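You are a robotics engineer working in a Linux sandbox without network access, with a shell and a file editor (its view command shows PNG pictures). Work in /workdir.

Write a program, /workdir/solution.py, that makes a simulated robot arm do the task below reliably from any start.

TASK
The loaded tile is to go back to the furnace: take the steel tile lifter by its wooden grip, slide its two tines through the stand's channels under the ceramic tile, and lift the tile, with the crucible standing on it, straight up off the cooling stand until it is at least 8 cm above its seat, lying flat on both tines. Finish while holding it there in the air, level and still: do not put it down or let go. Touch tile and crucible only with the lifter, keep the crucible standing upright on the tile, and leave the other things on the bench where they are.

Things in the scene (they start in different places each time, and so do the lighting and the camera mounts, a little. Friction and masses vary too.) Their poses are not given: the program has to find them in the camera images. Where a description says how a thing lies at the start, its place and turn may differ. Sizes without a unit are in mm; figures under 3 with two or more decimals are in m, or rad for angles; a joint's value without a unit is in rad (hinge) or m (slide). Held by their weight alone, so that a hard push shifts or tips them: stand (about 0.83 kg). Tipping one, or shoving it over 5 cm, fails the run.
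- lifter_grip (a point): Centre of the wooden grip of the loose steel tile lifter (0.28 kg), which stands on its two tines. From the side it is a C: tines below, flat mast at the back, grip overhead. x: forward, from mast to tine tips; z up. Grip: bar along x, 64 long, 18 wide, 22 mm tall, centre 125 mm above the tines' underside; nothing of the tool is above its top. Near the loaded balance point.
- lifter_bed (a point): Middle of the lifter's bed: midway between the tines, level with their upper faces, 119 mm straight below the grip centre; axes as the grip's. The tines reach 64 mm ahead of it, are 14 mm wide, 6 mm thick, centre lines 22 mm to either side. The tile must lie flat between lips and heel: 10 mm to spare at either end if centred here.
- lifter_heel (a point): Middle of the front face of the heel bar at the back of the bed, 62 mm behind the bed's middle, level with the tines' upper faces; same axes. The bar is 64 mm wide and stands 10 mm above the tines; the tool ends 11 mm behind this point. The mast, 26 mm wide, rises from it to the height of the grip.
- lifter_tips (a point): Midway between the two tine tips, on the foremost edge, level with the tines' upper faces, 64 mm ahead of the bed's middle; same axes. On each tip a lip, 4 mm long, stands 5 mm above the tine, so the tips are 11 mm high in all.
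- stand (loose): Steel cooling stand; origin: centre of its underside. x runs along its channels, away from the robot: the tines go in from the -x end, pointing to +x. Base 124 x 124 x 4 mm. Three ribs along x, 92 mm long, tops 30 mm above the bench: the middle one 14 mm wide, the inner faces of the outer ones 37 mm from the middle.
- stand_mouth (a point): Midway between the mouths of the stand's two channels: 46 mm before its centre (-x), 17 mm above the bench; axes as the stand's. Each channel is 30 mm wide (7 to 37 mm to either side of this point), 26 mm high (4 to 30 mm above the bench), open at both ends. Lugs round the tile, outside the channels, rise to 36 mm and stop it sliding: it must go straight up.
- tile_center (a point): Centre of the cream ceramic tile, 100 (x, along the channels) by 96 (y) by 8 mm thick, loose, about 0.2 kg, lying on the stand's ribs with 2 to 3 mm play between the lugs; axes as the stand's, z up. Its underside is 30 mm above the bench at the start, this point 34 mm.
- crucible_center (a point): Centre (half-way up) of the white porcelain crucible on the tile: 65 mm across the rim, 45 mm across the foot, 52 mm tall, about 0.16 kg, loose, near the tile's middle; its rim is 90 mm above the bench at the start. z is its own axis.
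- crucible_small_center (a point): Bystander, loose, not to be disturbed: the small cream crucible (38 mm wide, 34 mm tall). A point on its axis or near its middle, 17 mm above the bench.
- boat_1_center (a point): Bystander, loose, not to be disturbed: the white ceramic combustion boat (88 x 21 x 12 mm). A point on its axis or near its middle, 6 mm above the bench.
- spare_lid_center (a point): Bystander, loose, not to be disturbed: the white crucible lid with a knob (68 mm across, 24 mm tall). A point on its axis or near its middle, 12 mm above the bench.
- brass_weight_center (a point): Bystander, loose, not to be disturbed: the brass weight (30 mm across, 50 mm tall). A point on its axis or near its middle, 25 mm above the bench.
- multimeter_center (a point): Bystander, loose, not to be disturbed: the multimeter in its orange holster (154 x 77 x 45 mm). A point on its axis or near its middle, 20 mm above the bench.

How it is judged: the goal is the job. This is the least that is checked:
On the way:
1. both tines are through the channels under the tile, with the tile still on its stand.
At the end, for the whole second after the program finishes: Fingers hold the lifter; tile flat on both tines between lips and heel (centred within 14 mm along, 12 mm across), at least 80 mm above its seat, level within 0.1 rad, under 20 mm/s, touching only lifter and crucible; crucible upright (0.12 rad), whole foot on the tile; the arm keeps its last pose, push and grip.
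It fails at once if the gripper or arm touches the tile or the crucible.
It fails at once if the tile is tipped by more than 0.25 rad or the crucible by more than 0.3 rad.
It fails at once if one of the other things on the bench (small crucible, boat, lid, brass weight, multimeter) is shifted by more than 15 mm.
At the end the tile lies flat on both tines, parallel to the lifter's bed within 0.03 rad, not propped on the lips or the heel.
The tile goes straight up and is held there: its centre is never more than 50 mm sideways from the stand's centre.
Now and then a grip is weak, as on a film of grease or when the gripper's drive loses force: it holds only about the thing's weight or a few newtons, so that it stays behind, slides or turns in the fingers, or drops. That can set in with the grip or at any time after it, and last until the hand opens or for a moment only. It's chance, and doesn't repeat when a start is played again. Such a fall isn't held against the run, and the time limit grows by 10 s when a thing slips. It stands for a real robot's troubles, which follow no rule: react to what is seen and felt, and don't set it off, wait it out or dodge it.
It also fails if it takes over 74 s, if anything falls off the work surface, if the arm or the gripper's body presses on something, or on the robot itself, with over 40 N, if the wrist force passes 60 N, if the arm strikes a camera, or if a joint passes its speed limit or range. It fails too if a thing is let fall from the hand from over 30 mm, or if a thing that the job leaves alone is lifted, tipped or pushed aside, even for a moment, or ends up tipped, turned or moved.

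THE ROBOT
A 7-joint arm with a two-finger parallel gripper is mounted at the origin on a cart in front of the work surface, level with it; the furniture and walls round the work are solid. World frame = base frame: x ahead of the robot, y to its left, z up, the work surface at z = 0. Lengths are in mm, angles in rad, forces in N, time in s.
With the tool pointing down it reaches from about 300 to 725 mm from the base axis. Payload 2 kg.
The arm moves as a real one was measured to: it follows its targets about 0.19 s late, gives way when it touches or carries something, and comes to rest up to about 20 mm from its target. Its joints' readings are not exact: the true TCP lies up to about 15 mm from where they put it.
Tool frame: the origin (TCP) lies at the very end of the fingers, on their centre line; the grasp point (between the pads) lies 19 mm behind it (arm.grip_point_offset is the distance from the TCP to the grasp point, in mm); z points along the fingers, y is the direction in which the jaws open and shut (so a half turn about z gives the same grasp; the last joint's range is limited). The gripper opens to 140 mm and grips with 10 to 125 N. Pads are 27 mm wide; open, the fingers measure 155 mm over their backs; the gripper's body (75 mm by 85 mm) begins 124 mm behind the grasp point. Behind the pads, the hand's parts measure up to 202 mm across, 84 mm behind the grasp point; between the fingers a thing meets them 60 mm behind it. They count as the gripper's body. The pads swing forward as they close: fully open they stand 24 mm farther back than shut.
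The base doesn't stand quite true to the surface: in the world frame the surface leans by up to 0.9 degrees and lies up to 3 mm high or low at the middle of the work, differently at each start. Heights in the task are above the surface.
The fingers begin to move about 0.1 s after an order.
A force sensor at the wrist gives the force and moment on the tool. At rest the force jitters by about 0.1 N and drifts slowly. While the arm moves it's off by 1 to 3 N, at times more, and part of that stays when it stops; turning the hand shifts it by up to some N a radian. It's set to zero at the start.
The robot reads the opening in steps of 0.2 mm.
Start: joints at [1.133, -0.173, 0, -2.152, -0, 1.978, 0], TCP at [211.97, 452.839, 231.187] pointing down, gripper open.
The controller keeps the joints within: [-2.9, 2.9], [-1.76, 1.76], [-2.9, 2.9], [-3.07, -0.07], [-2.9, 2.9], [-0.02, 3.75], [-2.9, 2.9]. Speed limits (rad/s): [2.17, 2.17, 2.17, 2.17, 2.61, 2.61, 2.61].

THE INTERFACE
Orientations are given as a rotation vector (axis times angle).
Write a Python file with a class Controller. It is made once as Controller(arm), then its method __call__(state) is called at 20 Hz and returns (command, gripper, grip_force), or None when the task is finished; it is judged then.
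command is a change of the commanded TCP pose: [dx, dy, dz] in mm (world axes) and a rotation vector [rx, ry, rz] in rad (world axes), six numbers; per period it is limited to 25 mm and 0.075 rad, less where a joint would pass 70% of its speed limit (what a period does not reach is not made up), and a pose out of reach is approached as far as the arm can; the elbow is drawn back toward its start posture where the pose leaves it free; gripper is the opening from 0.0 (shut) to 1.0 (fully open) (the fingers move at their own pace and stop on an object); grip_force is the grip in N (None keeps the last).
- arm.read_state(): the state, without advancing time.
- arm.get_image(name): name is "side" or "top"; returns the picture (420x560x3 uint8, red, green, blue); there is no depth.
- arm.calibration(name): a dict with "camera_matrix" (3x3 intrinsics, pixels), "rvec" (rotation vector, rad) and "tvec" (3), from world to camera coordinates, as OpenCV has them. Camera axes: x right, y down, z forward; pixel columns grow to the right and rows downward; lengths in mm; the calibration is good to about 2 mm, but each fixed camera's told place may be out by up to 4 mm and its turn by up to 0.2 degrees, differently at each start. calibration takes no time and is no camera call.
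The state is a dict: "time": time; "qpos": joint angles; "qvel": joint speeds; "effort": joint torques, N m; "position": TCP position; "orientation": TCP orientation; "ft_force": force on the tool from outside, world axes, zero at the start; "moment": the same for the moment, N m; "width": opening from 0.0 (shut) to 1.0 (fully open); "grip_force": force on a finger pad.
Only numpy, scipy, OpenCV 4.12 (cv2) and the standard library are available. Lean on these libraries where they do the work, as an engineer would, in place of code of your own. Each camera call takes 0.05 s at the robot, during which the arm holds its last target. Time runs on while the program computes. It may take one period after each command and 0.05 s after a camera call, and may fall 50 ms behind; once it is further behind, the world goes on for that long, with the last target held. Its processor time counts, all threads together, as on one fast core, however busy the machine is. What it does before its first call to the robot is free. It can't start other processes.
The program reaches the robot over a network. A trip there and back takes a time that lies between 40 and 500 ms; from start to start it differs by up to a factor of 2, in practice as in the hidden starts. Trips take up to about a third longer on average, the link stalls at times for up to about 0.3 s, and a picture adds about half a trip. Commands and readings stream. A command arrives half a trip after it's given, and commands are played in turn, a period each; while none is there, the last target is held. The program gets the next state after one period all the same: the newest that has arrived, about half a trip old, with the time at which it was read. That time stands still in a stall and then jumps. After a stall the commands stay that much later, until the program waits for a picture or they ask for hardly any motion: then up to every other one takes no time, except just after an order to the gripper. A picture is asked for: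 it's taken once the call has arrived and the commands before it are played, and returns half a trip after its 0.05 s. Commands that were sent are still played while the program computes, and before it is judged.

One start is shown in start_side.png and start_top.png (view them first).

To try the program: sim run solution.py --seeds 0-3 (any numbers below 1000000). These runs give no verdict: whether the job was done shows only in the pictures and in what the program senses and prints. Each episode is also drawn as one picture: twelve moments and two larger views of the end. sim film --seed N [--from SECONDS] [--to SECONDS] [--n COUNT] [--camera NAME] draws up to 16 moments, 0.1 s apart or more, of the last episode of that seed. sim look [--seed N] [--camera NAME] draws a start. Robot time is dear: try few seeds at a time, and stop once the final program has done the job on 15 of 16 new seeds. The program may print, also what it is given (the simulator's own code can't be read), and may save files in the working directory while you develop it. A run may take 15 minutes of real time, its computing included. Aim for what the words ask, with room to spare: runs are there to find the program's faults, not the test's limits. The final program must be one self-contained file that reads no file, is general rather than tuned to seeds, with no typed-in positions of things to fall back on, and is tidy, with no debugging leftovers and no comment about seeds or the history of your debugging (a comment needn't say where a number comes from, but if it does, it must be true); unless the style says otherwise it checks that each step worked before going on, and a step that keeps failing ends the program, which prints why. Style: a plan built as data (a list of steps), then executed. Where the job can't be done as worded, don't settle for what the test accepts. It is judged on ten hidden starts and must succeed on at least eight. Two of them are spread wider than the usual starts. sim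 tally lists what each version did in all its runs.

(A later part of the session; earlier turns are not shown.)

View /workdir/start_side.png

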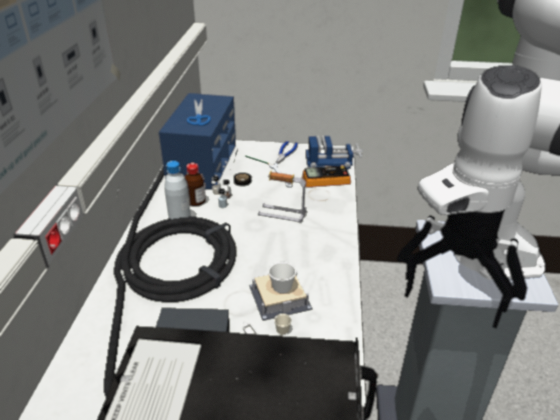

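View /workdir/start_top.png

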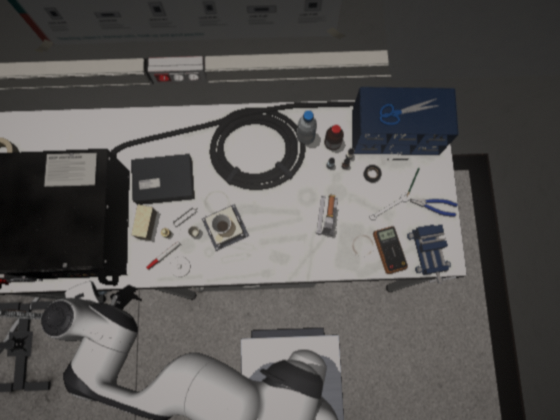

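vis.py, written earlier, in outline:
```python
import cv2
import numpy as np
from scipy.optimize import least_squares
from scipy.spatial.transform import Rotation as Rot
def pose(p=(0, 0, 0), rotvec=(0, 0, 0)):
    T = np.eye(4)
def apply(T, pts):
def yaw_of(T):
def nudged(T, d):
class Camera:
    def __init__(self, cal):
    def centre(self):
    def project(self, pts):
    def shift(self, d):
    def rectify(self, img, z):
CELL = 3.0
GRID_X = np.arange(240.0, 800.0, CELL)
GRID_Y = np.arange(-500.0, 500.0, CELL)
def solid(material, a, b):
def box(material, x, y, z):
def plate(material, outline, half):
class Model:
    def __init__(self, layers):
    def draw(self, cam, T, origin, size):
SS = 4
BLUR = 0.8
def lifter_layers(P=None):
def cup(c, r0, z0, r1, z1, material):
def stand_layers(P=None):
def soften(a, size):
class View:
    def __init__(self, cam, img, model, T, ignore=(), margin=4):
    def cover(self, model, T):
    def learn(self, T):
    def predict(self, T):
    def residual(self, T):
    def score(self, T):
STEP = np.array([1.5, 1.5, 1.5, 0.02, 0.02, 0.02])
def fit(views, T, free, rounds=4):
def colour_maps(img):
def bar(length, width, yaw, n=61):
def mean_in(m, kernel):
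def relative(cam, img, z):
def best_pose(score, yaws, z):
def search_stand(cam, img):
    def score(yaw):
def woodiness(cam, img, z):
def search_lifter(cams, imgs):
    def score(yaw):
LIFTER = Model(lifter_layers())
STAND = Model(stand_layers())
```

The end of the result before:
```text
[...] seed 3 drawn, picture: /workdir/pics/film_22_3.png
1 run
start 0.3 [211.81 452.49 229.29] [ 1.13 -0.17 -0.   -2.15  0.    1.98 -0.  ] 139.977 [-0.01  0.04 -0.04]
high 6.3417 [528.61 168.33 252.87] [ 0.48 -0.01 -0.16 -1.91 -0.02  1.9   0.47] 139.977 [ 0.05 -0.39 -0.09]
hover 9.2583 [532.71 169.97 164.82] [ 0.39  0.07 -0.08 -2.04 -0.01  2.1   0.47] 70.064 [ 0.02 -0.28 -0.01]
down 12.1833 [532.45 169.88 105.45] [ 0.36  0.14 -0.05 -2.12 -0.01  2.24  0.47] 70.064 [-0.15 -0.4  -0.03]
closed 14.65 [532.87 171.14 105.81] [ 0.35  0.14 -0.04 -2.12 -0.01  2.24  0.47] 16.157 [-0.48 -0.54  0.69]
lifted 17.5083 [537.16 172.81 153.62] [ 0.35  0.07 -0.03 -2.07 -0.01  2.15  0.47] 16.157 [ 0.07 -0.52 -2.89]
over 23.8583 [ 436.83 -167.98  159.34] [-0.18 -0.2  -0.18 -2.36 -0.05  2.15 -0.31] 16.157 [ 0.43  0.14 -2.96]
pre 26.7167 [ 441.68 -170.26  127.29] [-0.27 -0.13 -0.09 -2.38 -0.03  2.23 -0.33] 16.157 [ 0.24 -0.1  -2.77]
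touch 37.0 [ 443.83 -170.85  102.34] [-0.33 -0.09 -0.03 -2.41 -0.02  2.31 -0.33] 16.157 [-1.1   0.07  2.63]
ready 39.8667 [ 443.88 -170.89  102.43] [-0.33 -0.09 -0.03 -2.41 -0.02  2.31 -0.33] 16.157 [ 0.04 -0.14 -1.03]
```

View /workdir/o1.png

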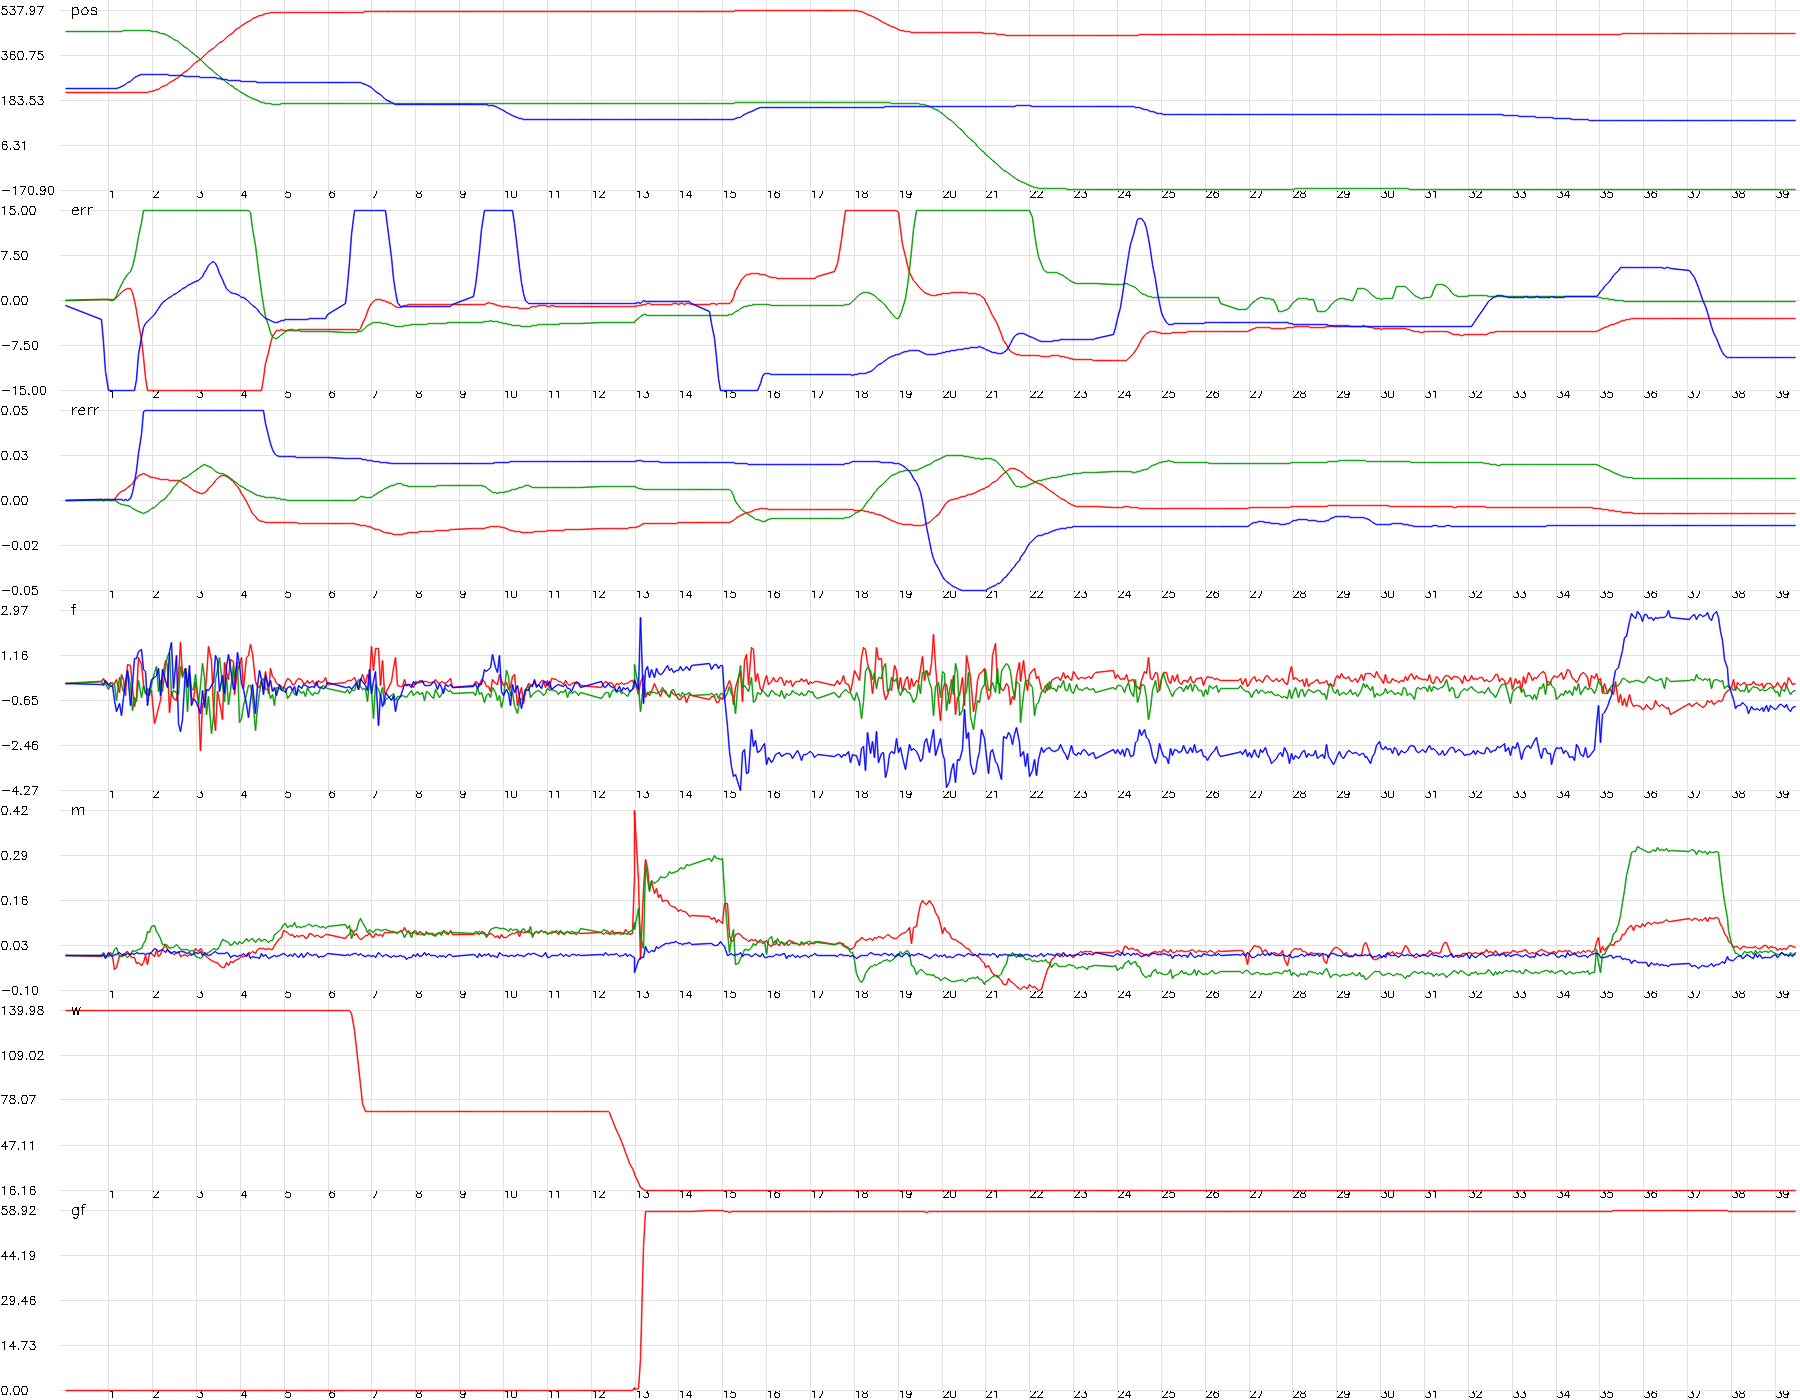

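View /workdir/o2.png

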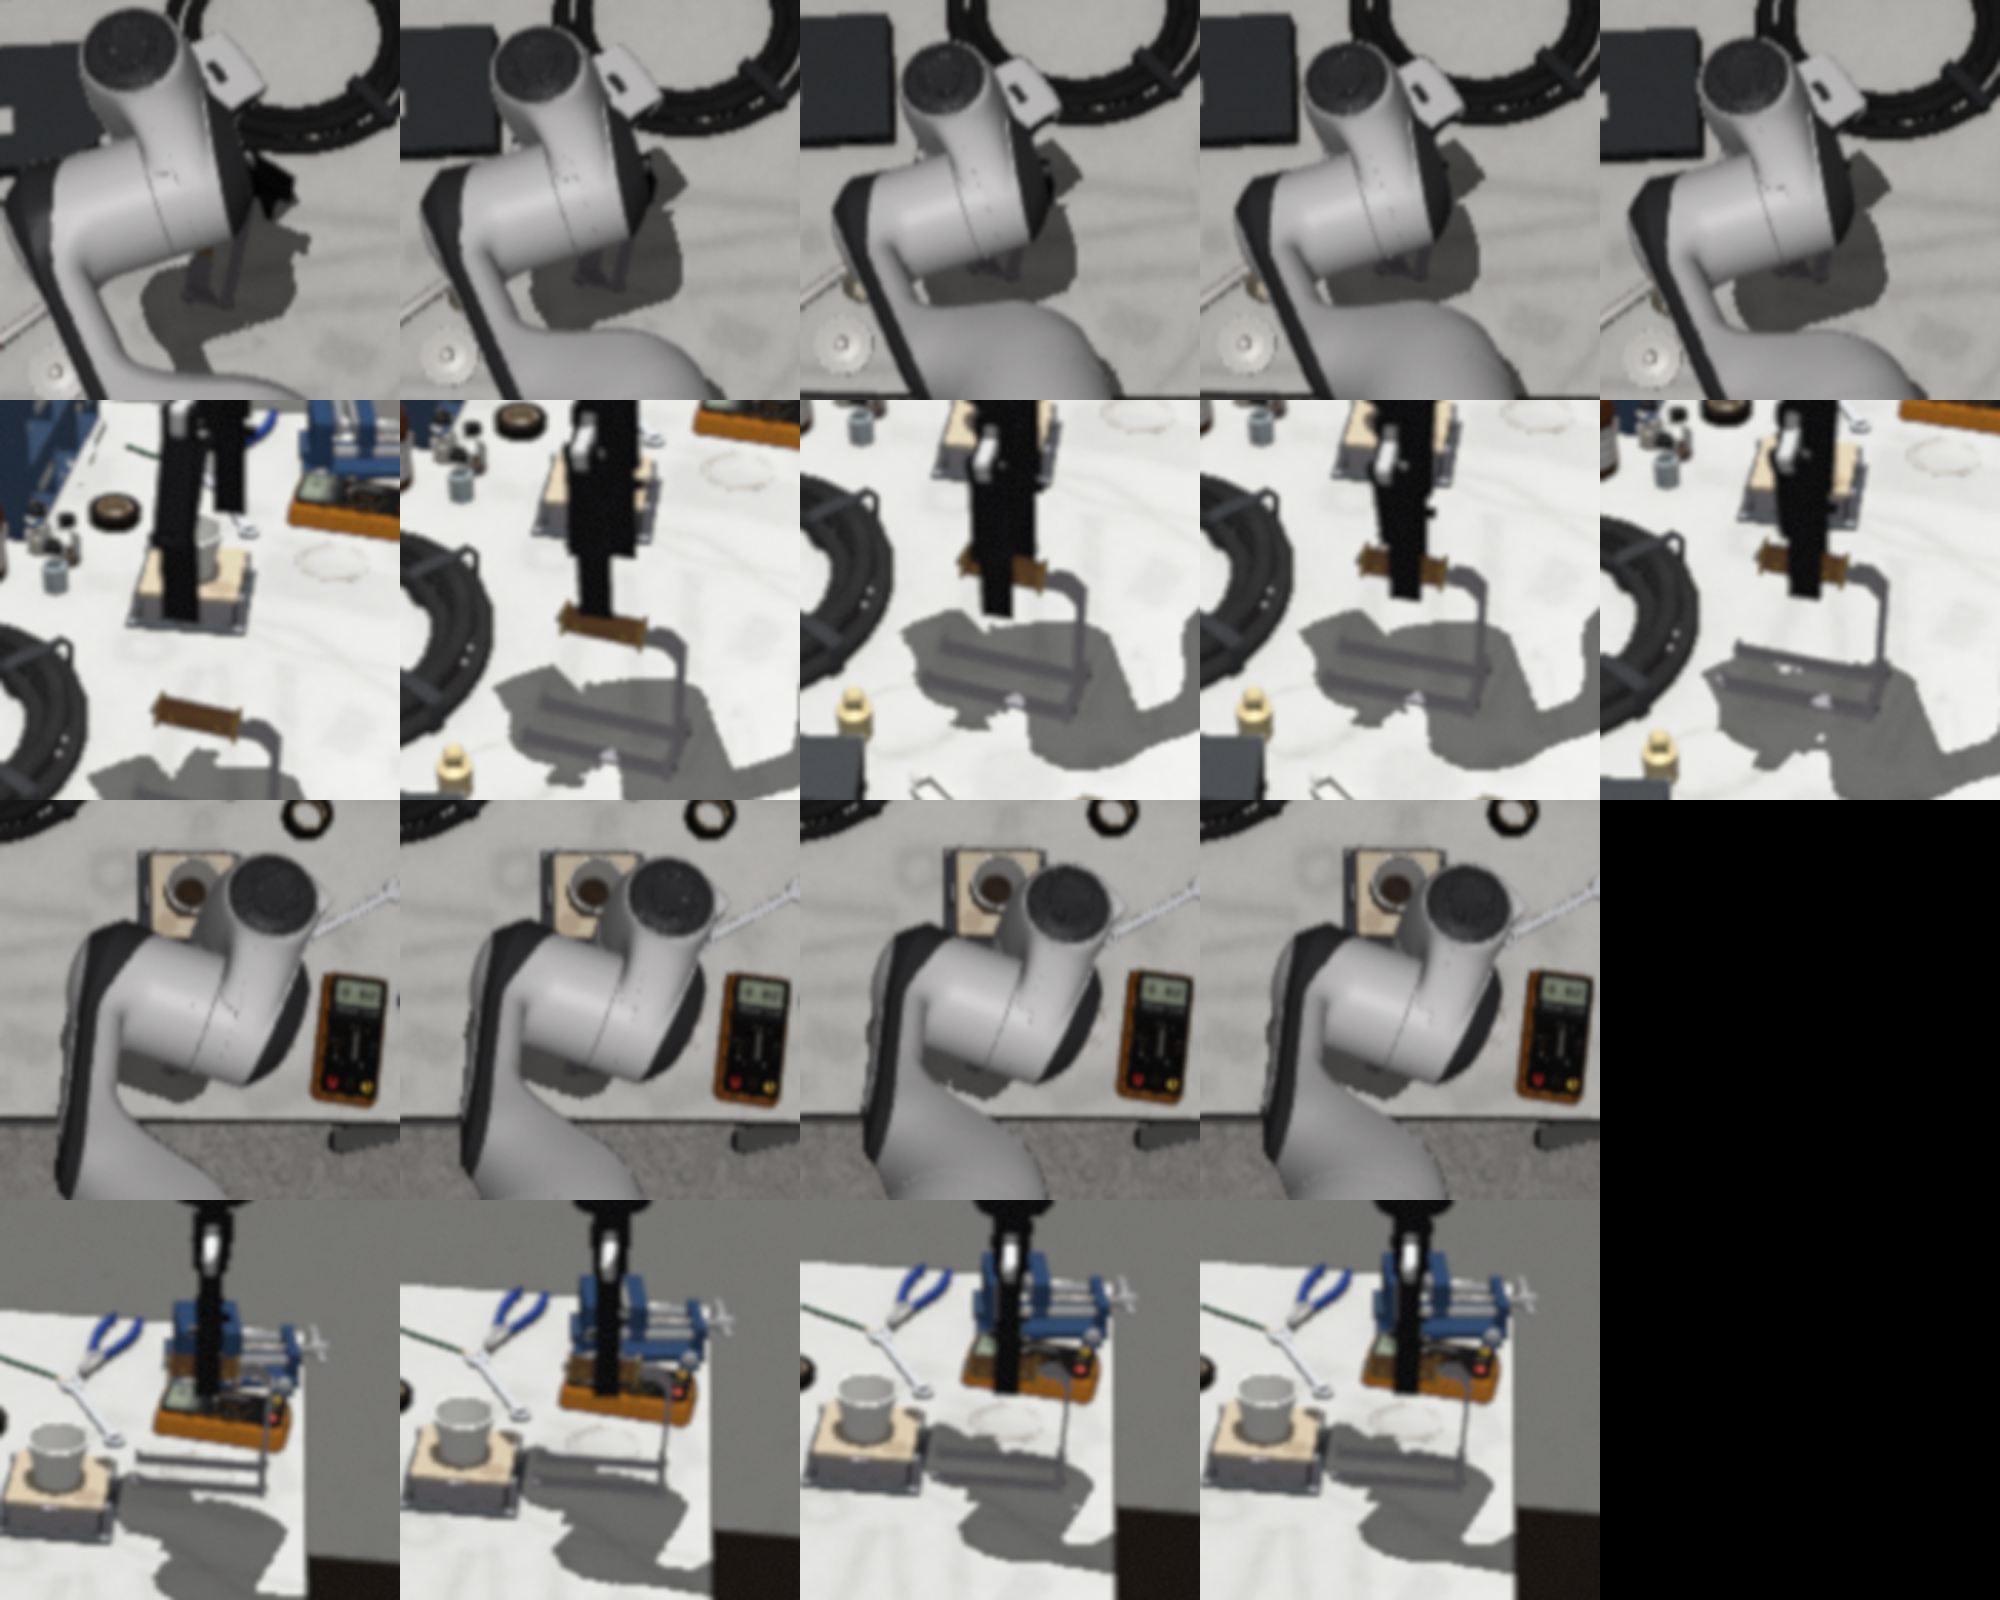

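```bash
cd /workdir; python3 - <<'E'
from vis import *;import pickle
np.set_printoptions(precision=3,suppress=True,linewidth=200)
d=pickle.load(open('ex1.pkl','rb'));L=d['log'];g=lambda k:np.array([s[k] for s,c in L]);t=g('time');C=np.array([c for s,c in L]);P=g('position')
print(np.diff(t)[:60]); 
i=np.flatnonzero((t>19.3)&(t<22.5));print(np.c_[t[i],C[i,1,3],P[i,1]][::3])
i=np.flatnonzero((t>9)&(t<11));print(np.c_[t[i],C[i,2,3],P[i,2]][::2])
i=np.flatnonzero((t>12.7)&(t<13.5));print(np.c_[t[i],g('width')[i]*140,g('ft_force')[i],g('moment')[i]])
cam=Camera(d['cal']['side']);o=[]
for tag,im,s in [d['pics'][k] for k in (1,2,4,5,6,8)]:
    u,v=cam.project(s['position']).astype(int);o.append(cv2.resize(((im['side'][v-50:v+50,u-50:u+50,::-1]/255)**.6*255).astype(np.uint8),(600,600),interpolation=cv2.INTER_CUBIC))
cv2.imwrite('o2.png',np.vstack([np.hstack(o[:3]),np.hstack(o[3:])]))
E
```

View /workdir/o2.png

```text
[0.833 0.042 0.058 0.05  0.05  0.05  0.05  0.05  0.05  0.05  0.05  0.05  0.05  0.05  0.05  0.05  0.05  0.05  0.05  0.05  0.05  0.05  0.05  0.05  0.05  0.05  0.05  0.05  0.05  0.05  0.05  0.05  0.05
 0.05  0.05  0.05  0.05  0.05  0.058 0.042 0.05  0.05  0.05  0.05  0.05  0.05  0.05  0.05  0.05  0.05  0.05  0.05  0.05  0.05  0.05  0.05  0.05  0.05  0.05  0.05 ]
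[[  19.358  156.949  168.659]
 [  19.508  143.205  167.513]
 [  19.65   126.19   162.333]
 [  19.808  106.421  150.785]
 [  19.958   84.414  134.72 ]
 [  20.108   60.685  115.625]
 [  20.258   35.751   93.682]
 [  20.408   10.129   69.85 ]
 [  20.558  -15.666   44.739]
 [  20.708  -41.116   18.924]
 [  20.858  -65.706   -7.01 ]
 [  21.     -88.918  -31.047]
 [  21.158 -110.237  -56.553]
 [  21.3   -129.145  -77.631]
 [  21.458 -145.127  -98.813]
 [  21.608 -157.666 -116.842]
 [  21.758 -166.245 -133.097]
 [  21.908 -170.348 -146.633]
 [  22.058 -170.632 -156.87 ]
 [  22.208 -170.632 -163.446]
 [  22.358 -170.632 -165.947]]
[[  9.308 164.32  164.822]
 [  9.408 159.76  164.826]
 [  9.508 153.04  164.84 ]
 [  9.608 144.88  164.432]
 [  9.708 136.    162.125]
 [  9.808 127.12  156.977]
 [  9.908 118.96  149.471]
 [ 10.008 112.24  140.547]
 [ 10.108 107.68  131.088]
 [ 10.208 106.    122.088]
 [ 10.308 106.    114.426]
 [ 10.408 106.    108.841]
 [ 10.508 106.    105.922]
 [ 10.608 106.    105.409]
 [ 10.708 106.    105.467]
 [ 10.808 106.    105.479]
 [ 10.908 106.    105.476]]
[[12.733 45.753 -0.048 -0.352 -0.167  0.057  0.062 -0.002]
 [12.783 42.129 -0.001 -0.45  -0.237  0.071  0.062  0.002]
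 [12.833 38.505  0.009 -0.497 -0.154  0.067  0.059 -0.007]
 [12.883 34.73   0.103 -0.34  -0.309  0.059  0.065  0.   ]
 [12.933 31.106  0.135 -0.225 -0.248  0.061  0.068 -0.005]
 [12.983 27.331 -0.013 -0.149  0.138  0.229  0.091 -0.01 ]
 [12.992 26.727  0.171  0.791  0.143  0.416  0.072 -0.052]
 [13.083 21.291 -0.437 -0.139 -0.223  0.212  0.131 -0.018]
 [13.133 17.818  0.038 -1.128  2.656 -0.014  0.052 -0.008]
 [13.183 16.459  0.329  0.015 -0.773  0.186  0.018 -0.008]
 [13.233 16.157 -0.542 -0.344  0.551  0.274  0.258  0.023]
 [13.283 16.157 -0.333 -0.413  0.698  0.251  0.219  0.007]
 [13.333 16.157 -0.467 -0.321  0.27   0.187  0.182  0.005]
 [13.383 16.157 -0.326 -0.369  0.584  0.211  0.214  0.013]
 [13.433 16.157  0.012 -0.341  0.247  0.174  0.205  0.008]
 [13.483 16.157 -0.197 -0.402  0.628  0.189  0.21   0.023]]
```

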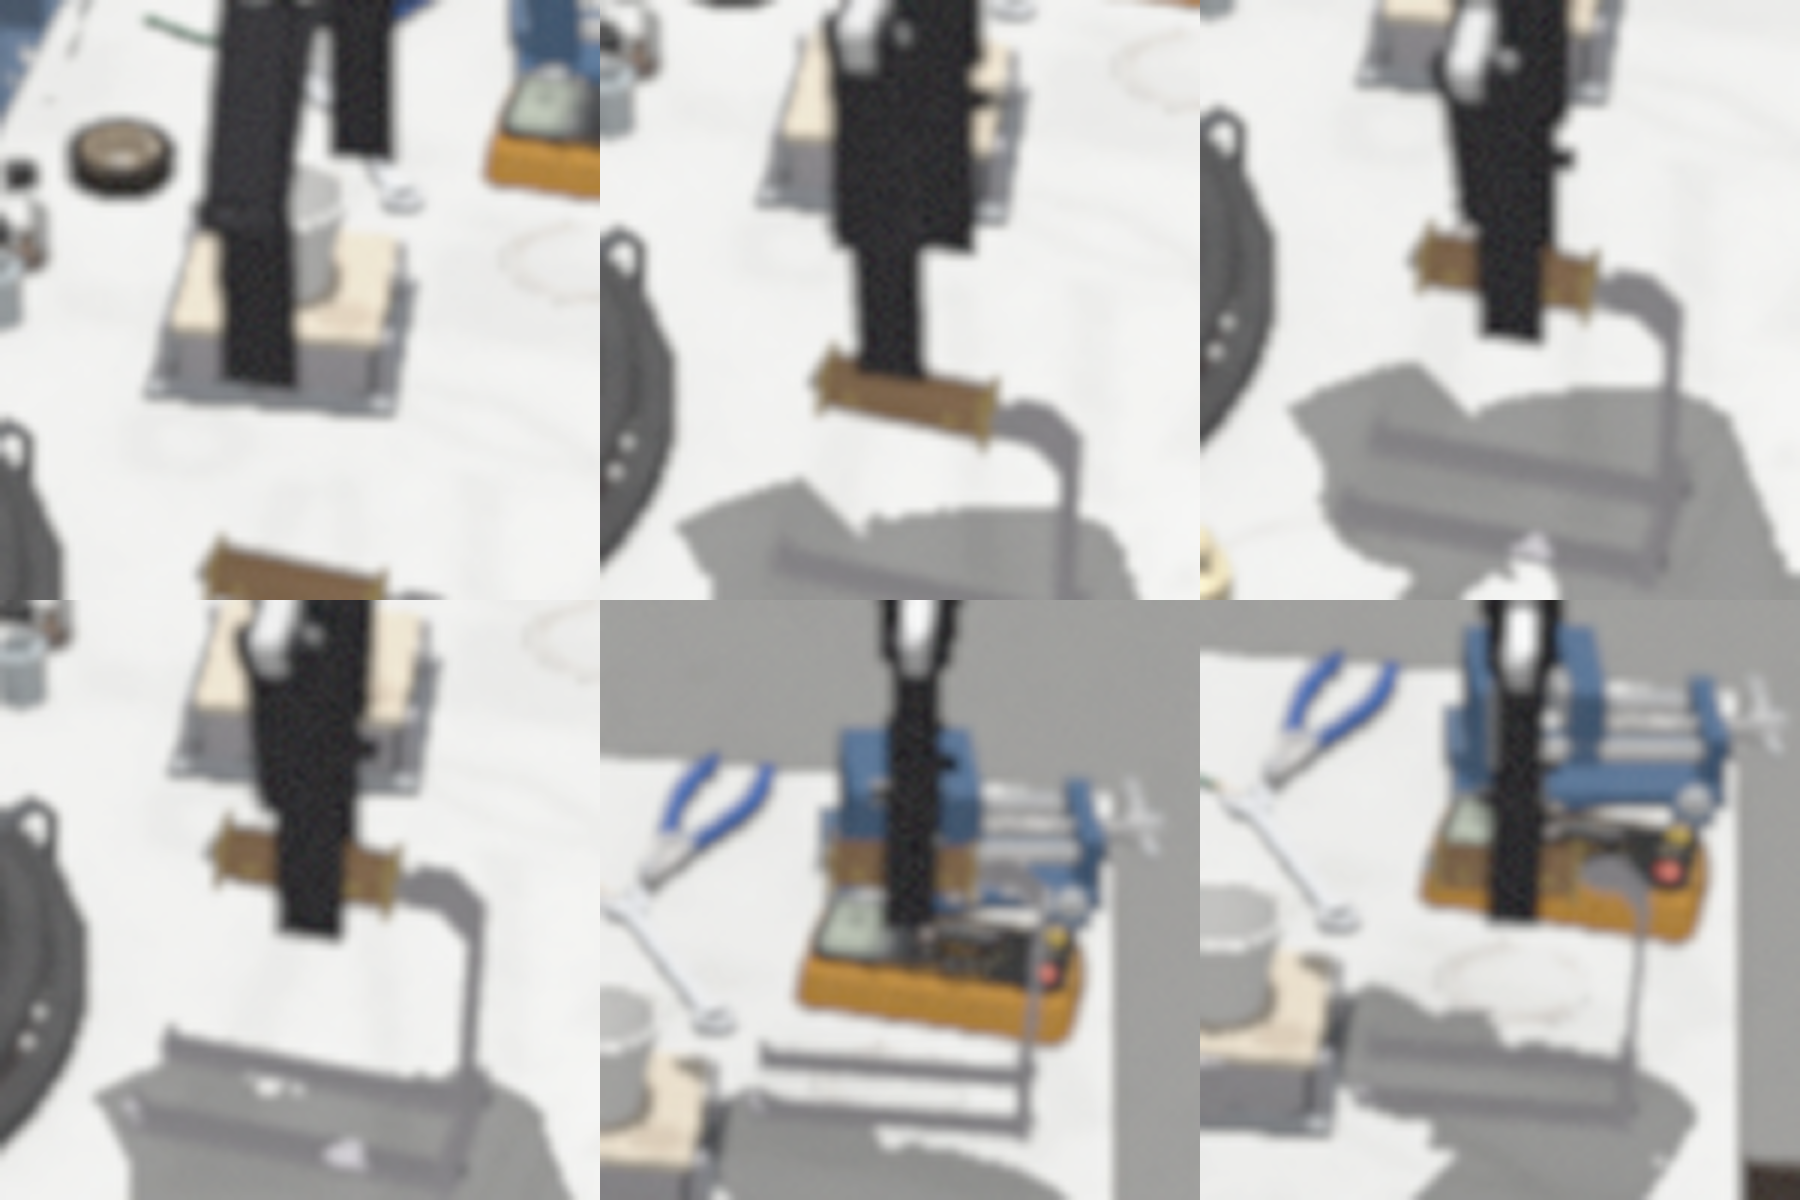

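```bash
cd /workdir; python3 - <<'E'
from vis import *;import pickle
np.set_printoptions(precision=2,suppress=True,linewidth=200)
d=pickle.load(open('ex1.pkl','rb'));cam=Camera(d['cal']['side'])
for k in(2,4):
  tag,im,s=d['pics'][k];u,v=cam.project(s['position']).astype(int)
  T=pose(s['position'],s['orientation']);w=s['width']*70
  print(cam.project(apply(T,[[-13.5,-w,0],[13.5,-w,0],[-13.5,-w-7.5,0],[13.5,-w-7.5,0]])).ravel(),u,v)
  a=im['side'][v+2:v+14,u-14:u+12,1];print(a)
  for g in(1,2.2):
    b=(a/255.)**g;print(g,((b.max(1,keepdims=True)-b)/(b.max()-b.min())).sum(1))
E
```

```text
[273.93 238.17 262.28 236.16 272.99 240.27 261.28 238.24] 272 227
[[233 234 233 233 228 193 125  58  21  16  10  17  16  13  13  13  24  75 149 211 229 229 227 226 227 228]
 [235 234 234 234 228 193 126  58  20  15  14  14  15  15  16  13  24  74 150 210 230 230 228 226 227 227]
 [235 235 234 234 229 195 128  59  20  15  16  14  14  15  16  13  25  76 149 211 230 229 227 227 227 228]
 [235 233 230 230 228 200 135  64  20  10  16  14  18  11  12  14  25  75 150 211 229 229 228 227 227 228]
 [235 228 210 211 224 209 146  69  23  11  14  14  15  13  13  12  22  75 150 210 229 229 228 227 228 227]
 [231 209 170 169 201 198 142  69  23  11  13  17  15  13  17  13  24  75 150 211 229 230 227 226 226 227]
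 [223 178 128 121 152 155 110  54  19  14  16  15  14  16  13  14  25  75 150 212 230 229 227 226 227 227]
 [195 141  92  79  96  95  68  32  14  12  14  12  16  15  11  10  22  71 146 210 230 230 228 227 227 227]
 [157 105  70  58  58  57  39  21  18  14  15  14  13  15  15  13  20  59 131 195 225 229 229 227 227 228]
 [125  83  61  53  53  50  38  23  18  18  16  17  14  17  15  14  13  41  98 156 190 208 213 215 221 224]
 [ 97  72  60  54  53  51  45  36  32  31  31  28  25  24  21  18  17  26  60 100 128 144 154 163 178 193]
 [ 86  66  59  53  54  54  52  50  47  47  46  43  41  38  36  33  31  32  45  60  70  80  88  98 115 130]]
1 [11.57 11.64 11.6  11.6  11.72 11.87 12.93 14.49 15.56 16.13 14.12  8.12]
2.2 [13.1  13.28 13.23 13.25 13.54 13.69 15.   16.41 17.17 17.49 13.54  5.49]
[277.12 251.16 265.98 249.17 276.24 253.21 265.05 251.21] 272 247
[[229 227 225 224 224 225 225 225 221 187 123  58  18  11  13  16  16  11  15  16  45 112 171 191 183 171]
 [229 226 224 224 224 224 224 225 222 187 123  56  20  12  14  14  13  13  10  17  53 128 196 223 220 212]
 [228 226 224 224 223 224 225 226 222 189 124  56  18  10  13  14  12  16  13  17  55 131 201 226 227 225]
 [226 225 224 224 224 224 224 226 224 196 135  78  53  47  40  35  27  23  15  16  53 132 202 227 227 225]
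 [226 225 224 224 224 224 225 226 227 215 176 144 134 127 115 103  87  70  57  51  77 144 207 227 227 225]
 [225 224 225 224 224 223 225 227 229 228 222 213 211 204 191 178 163 147 138 131 137 178 219 227 227 225]
 [225 225 224 224 223 223 224 227 231 232 232 233 233 232 229 226 223 217 212 206 202 218 228 229 226 225]
 [213 221 225 224 223 223 225 228 231 233 234 234 235 236 235 235 235 234 233 232 229 231 231 229 227 225]
 [172 198 219 223 223 223 226 229 231 233 233 234 235 236 236 236 236 236 236 236 234 234 232 229 228 226]
 [127 160 195 217 223 224 226 229 231 233 233 234 235 236 236 236 235 236 236 235 235 233 231 229 228 227]
 [105 123 157 193 216 224 226 228 231 232 233 234 235 235 235 235 235 235 235 235 235 234 232 229 228 227]
 [101 105 123 157 193 217 225 227 230 231 232 234 234 235 235 235 235 236 235 234 233 233 232 230 227 219]]
1 [11.38 10.71 10.44  9.51  6.6   3.05  1.01  0.77  0.98  1.49  1.96  2.69]
2.2 [12.94 11.88 11.37 10.88  9.02  5.15  2.02  1.59  1.91  2.66  3.24  4.36]
```

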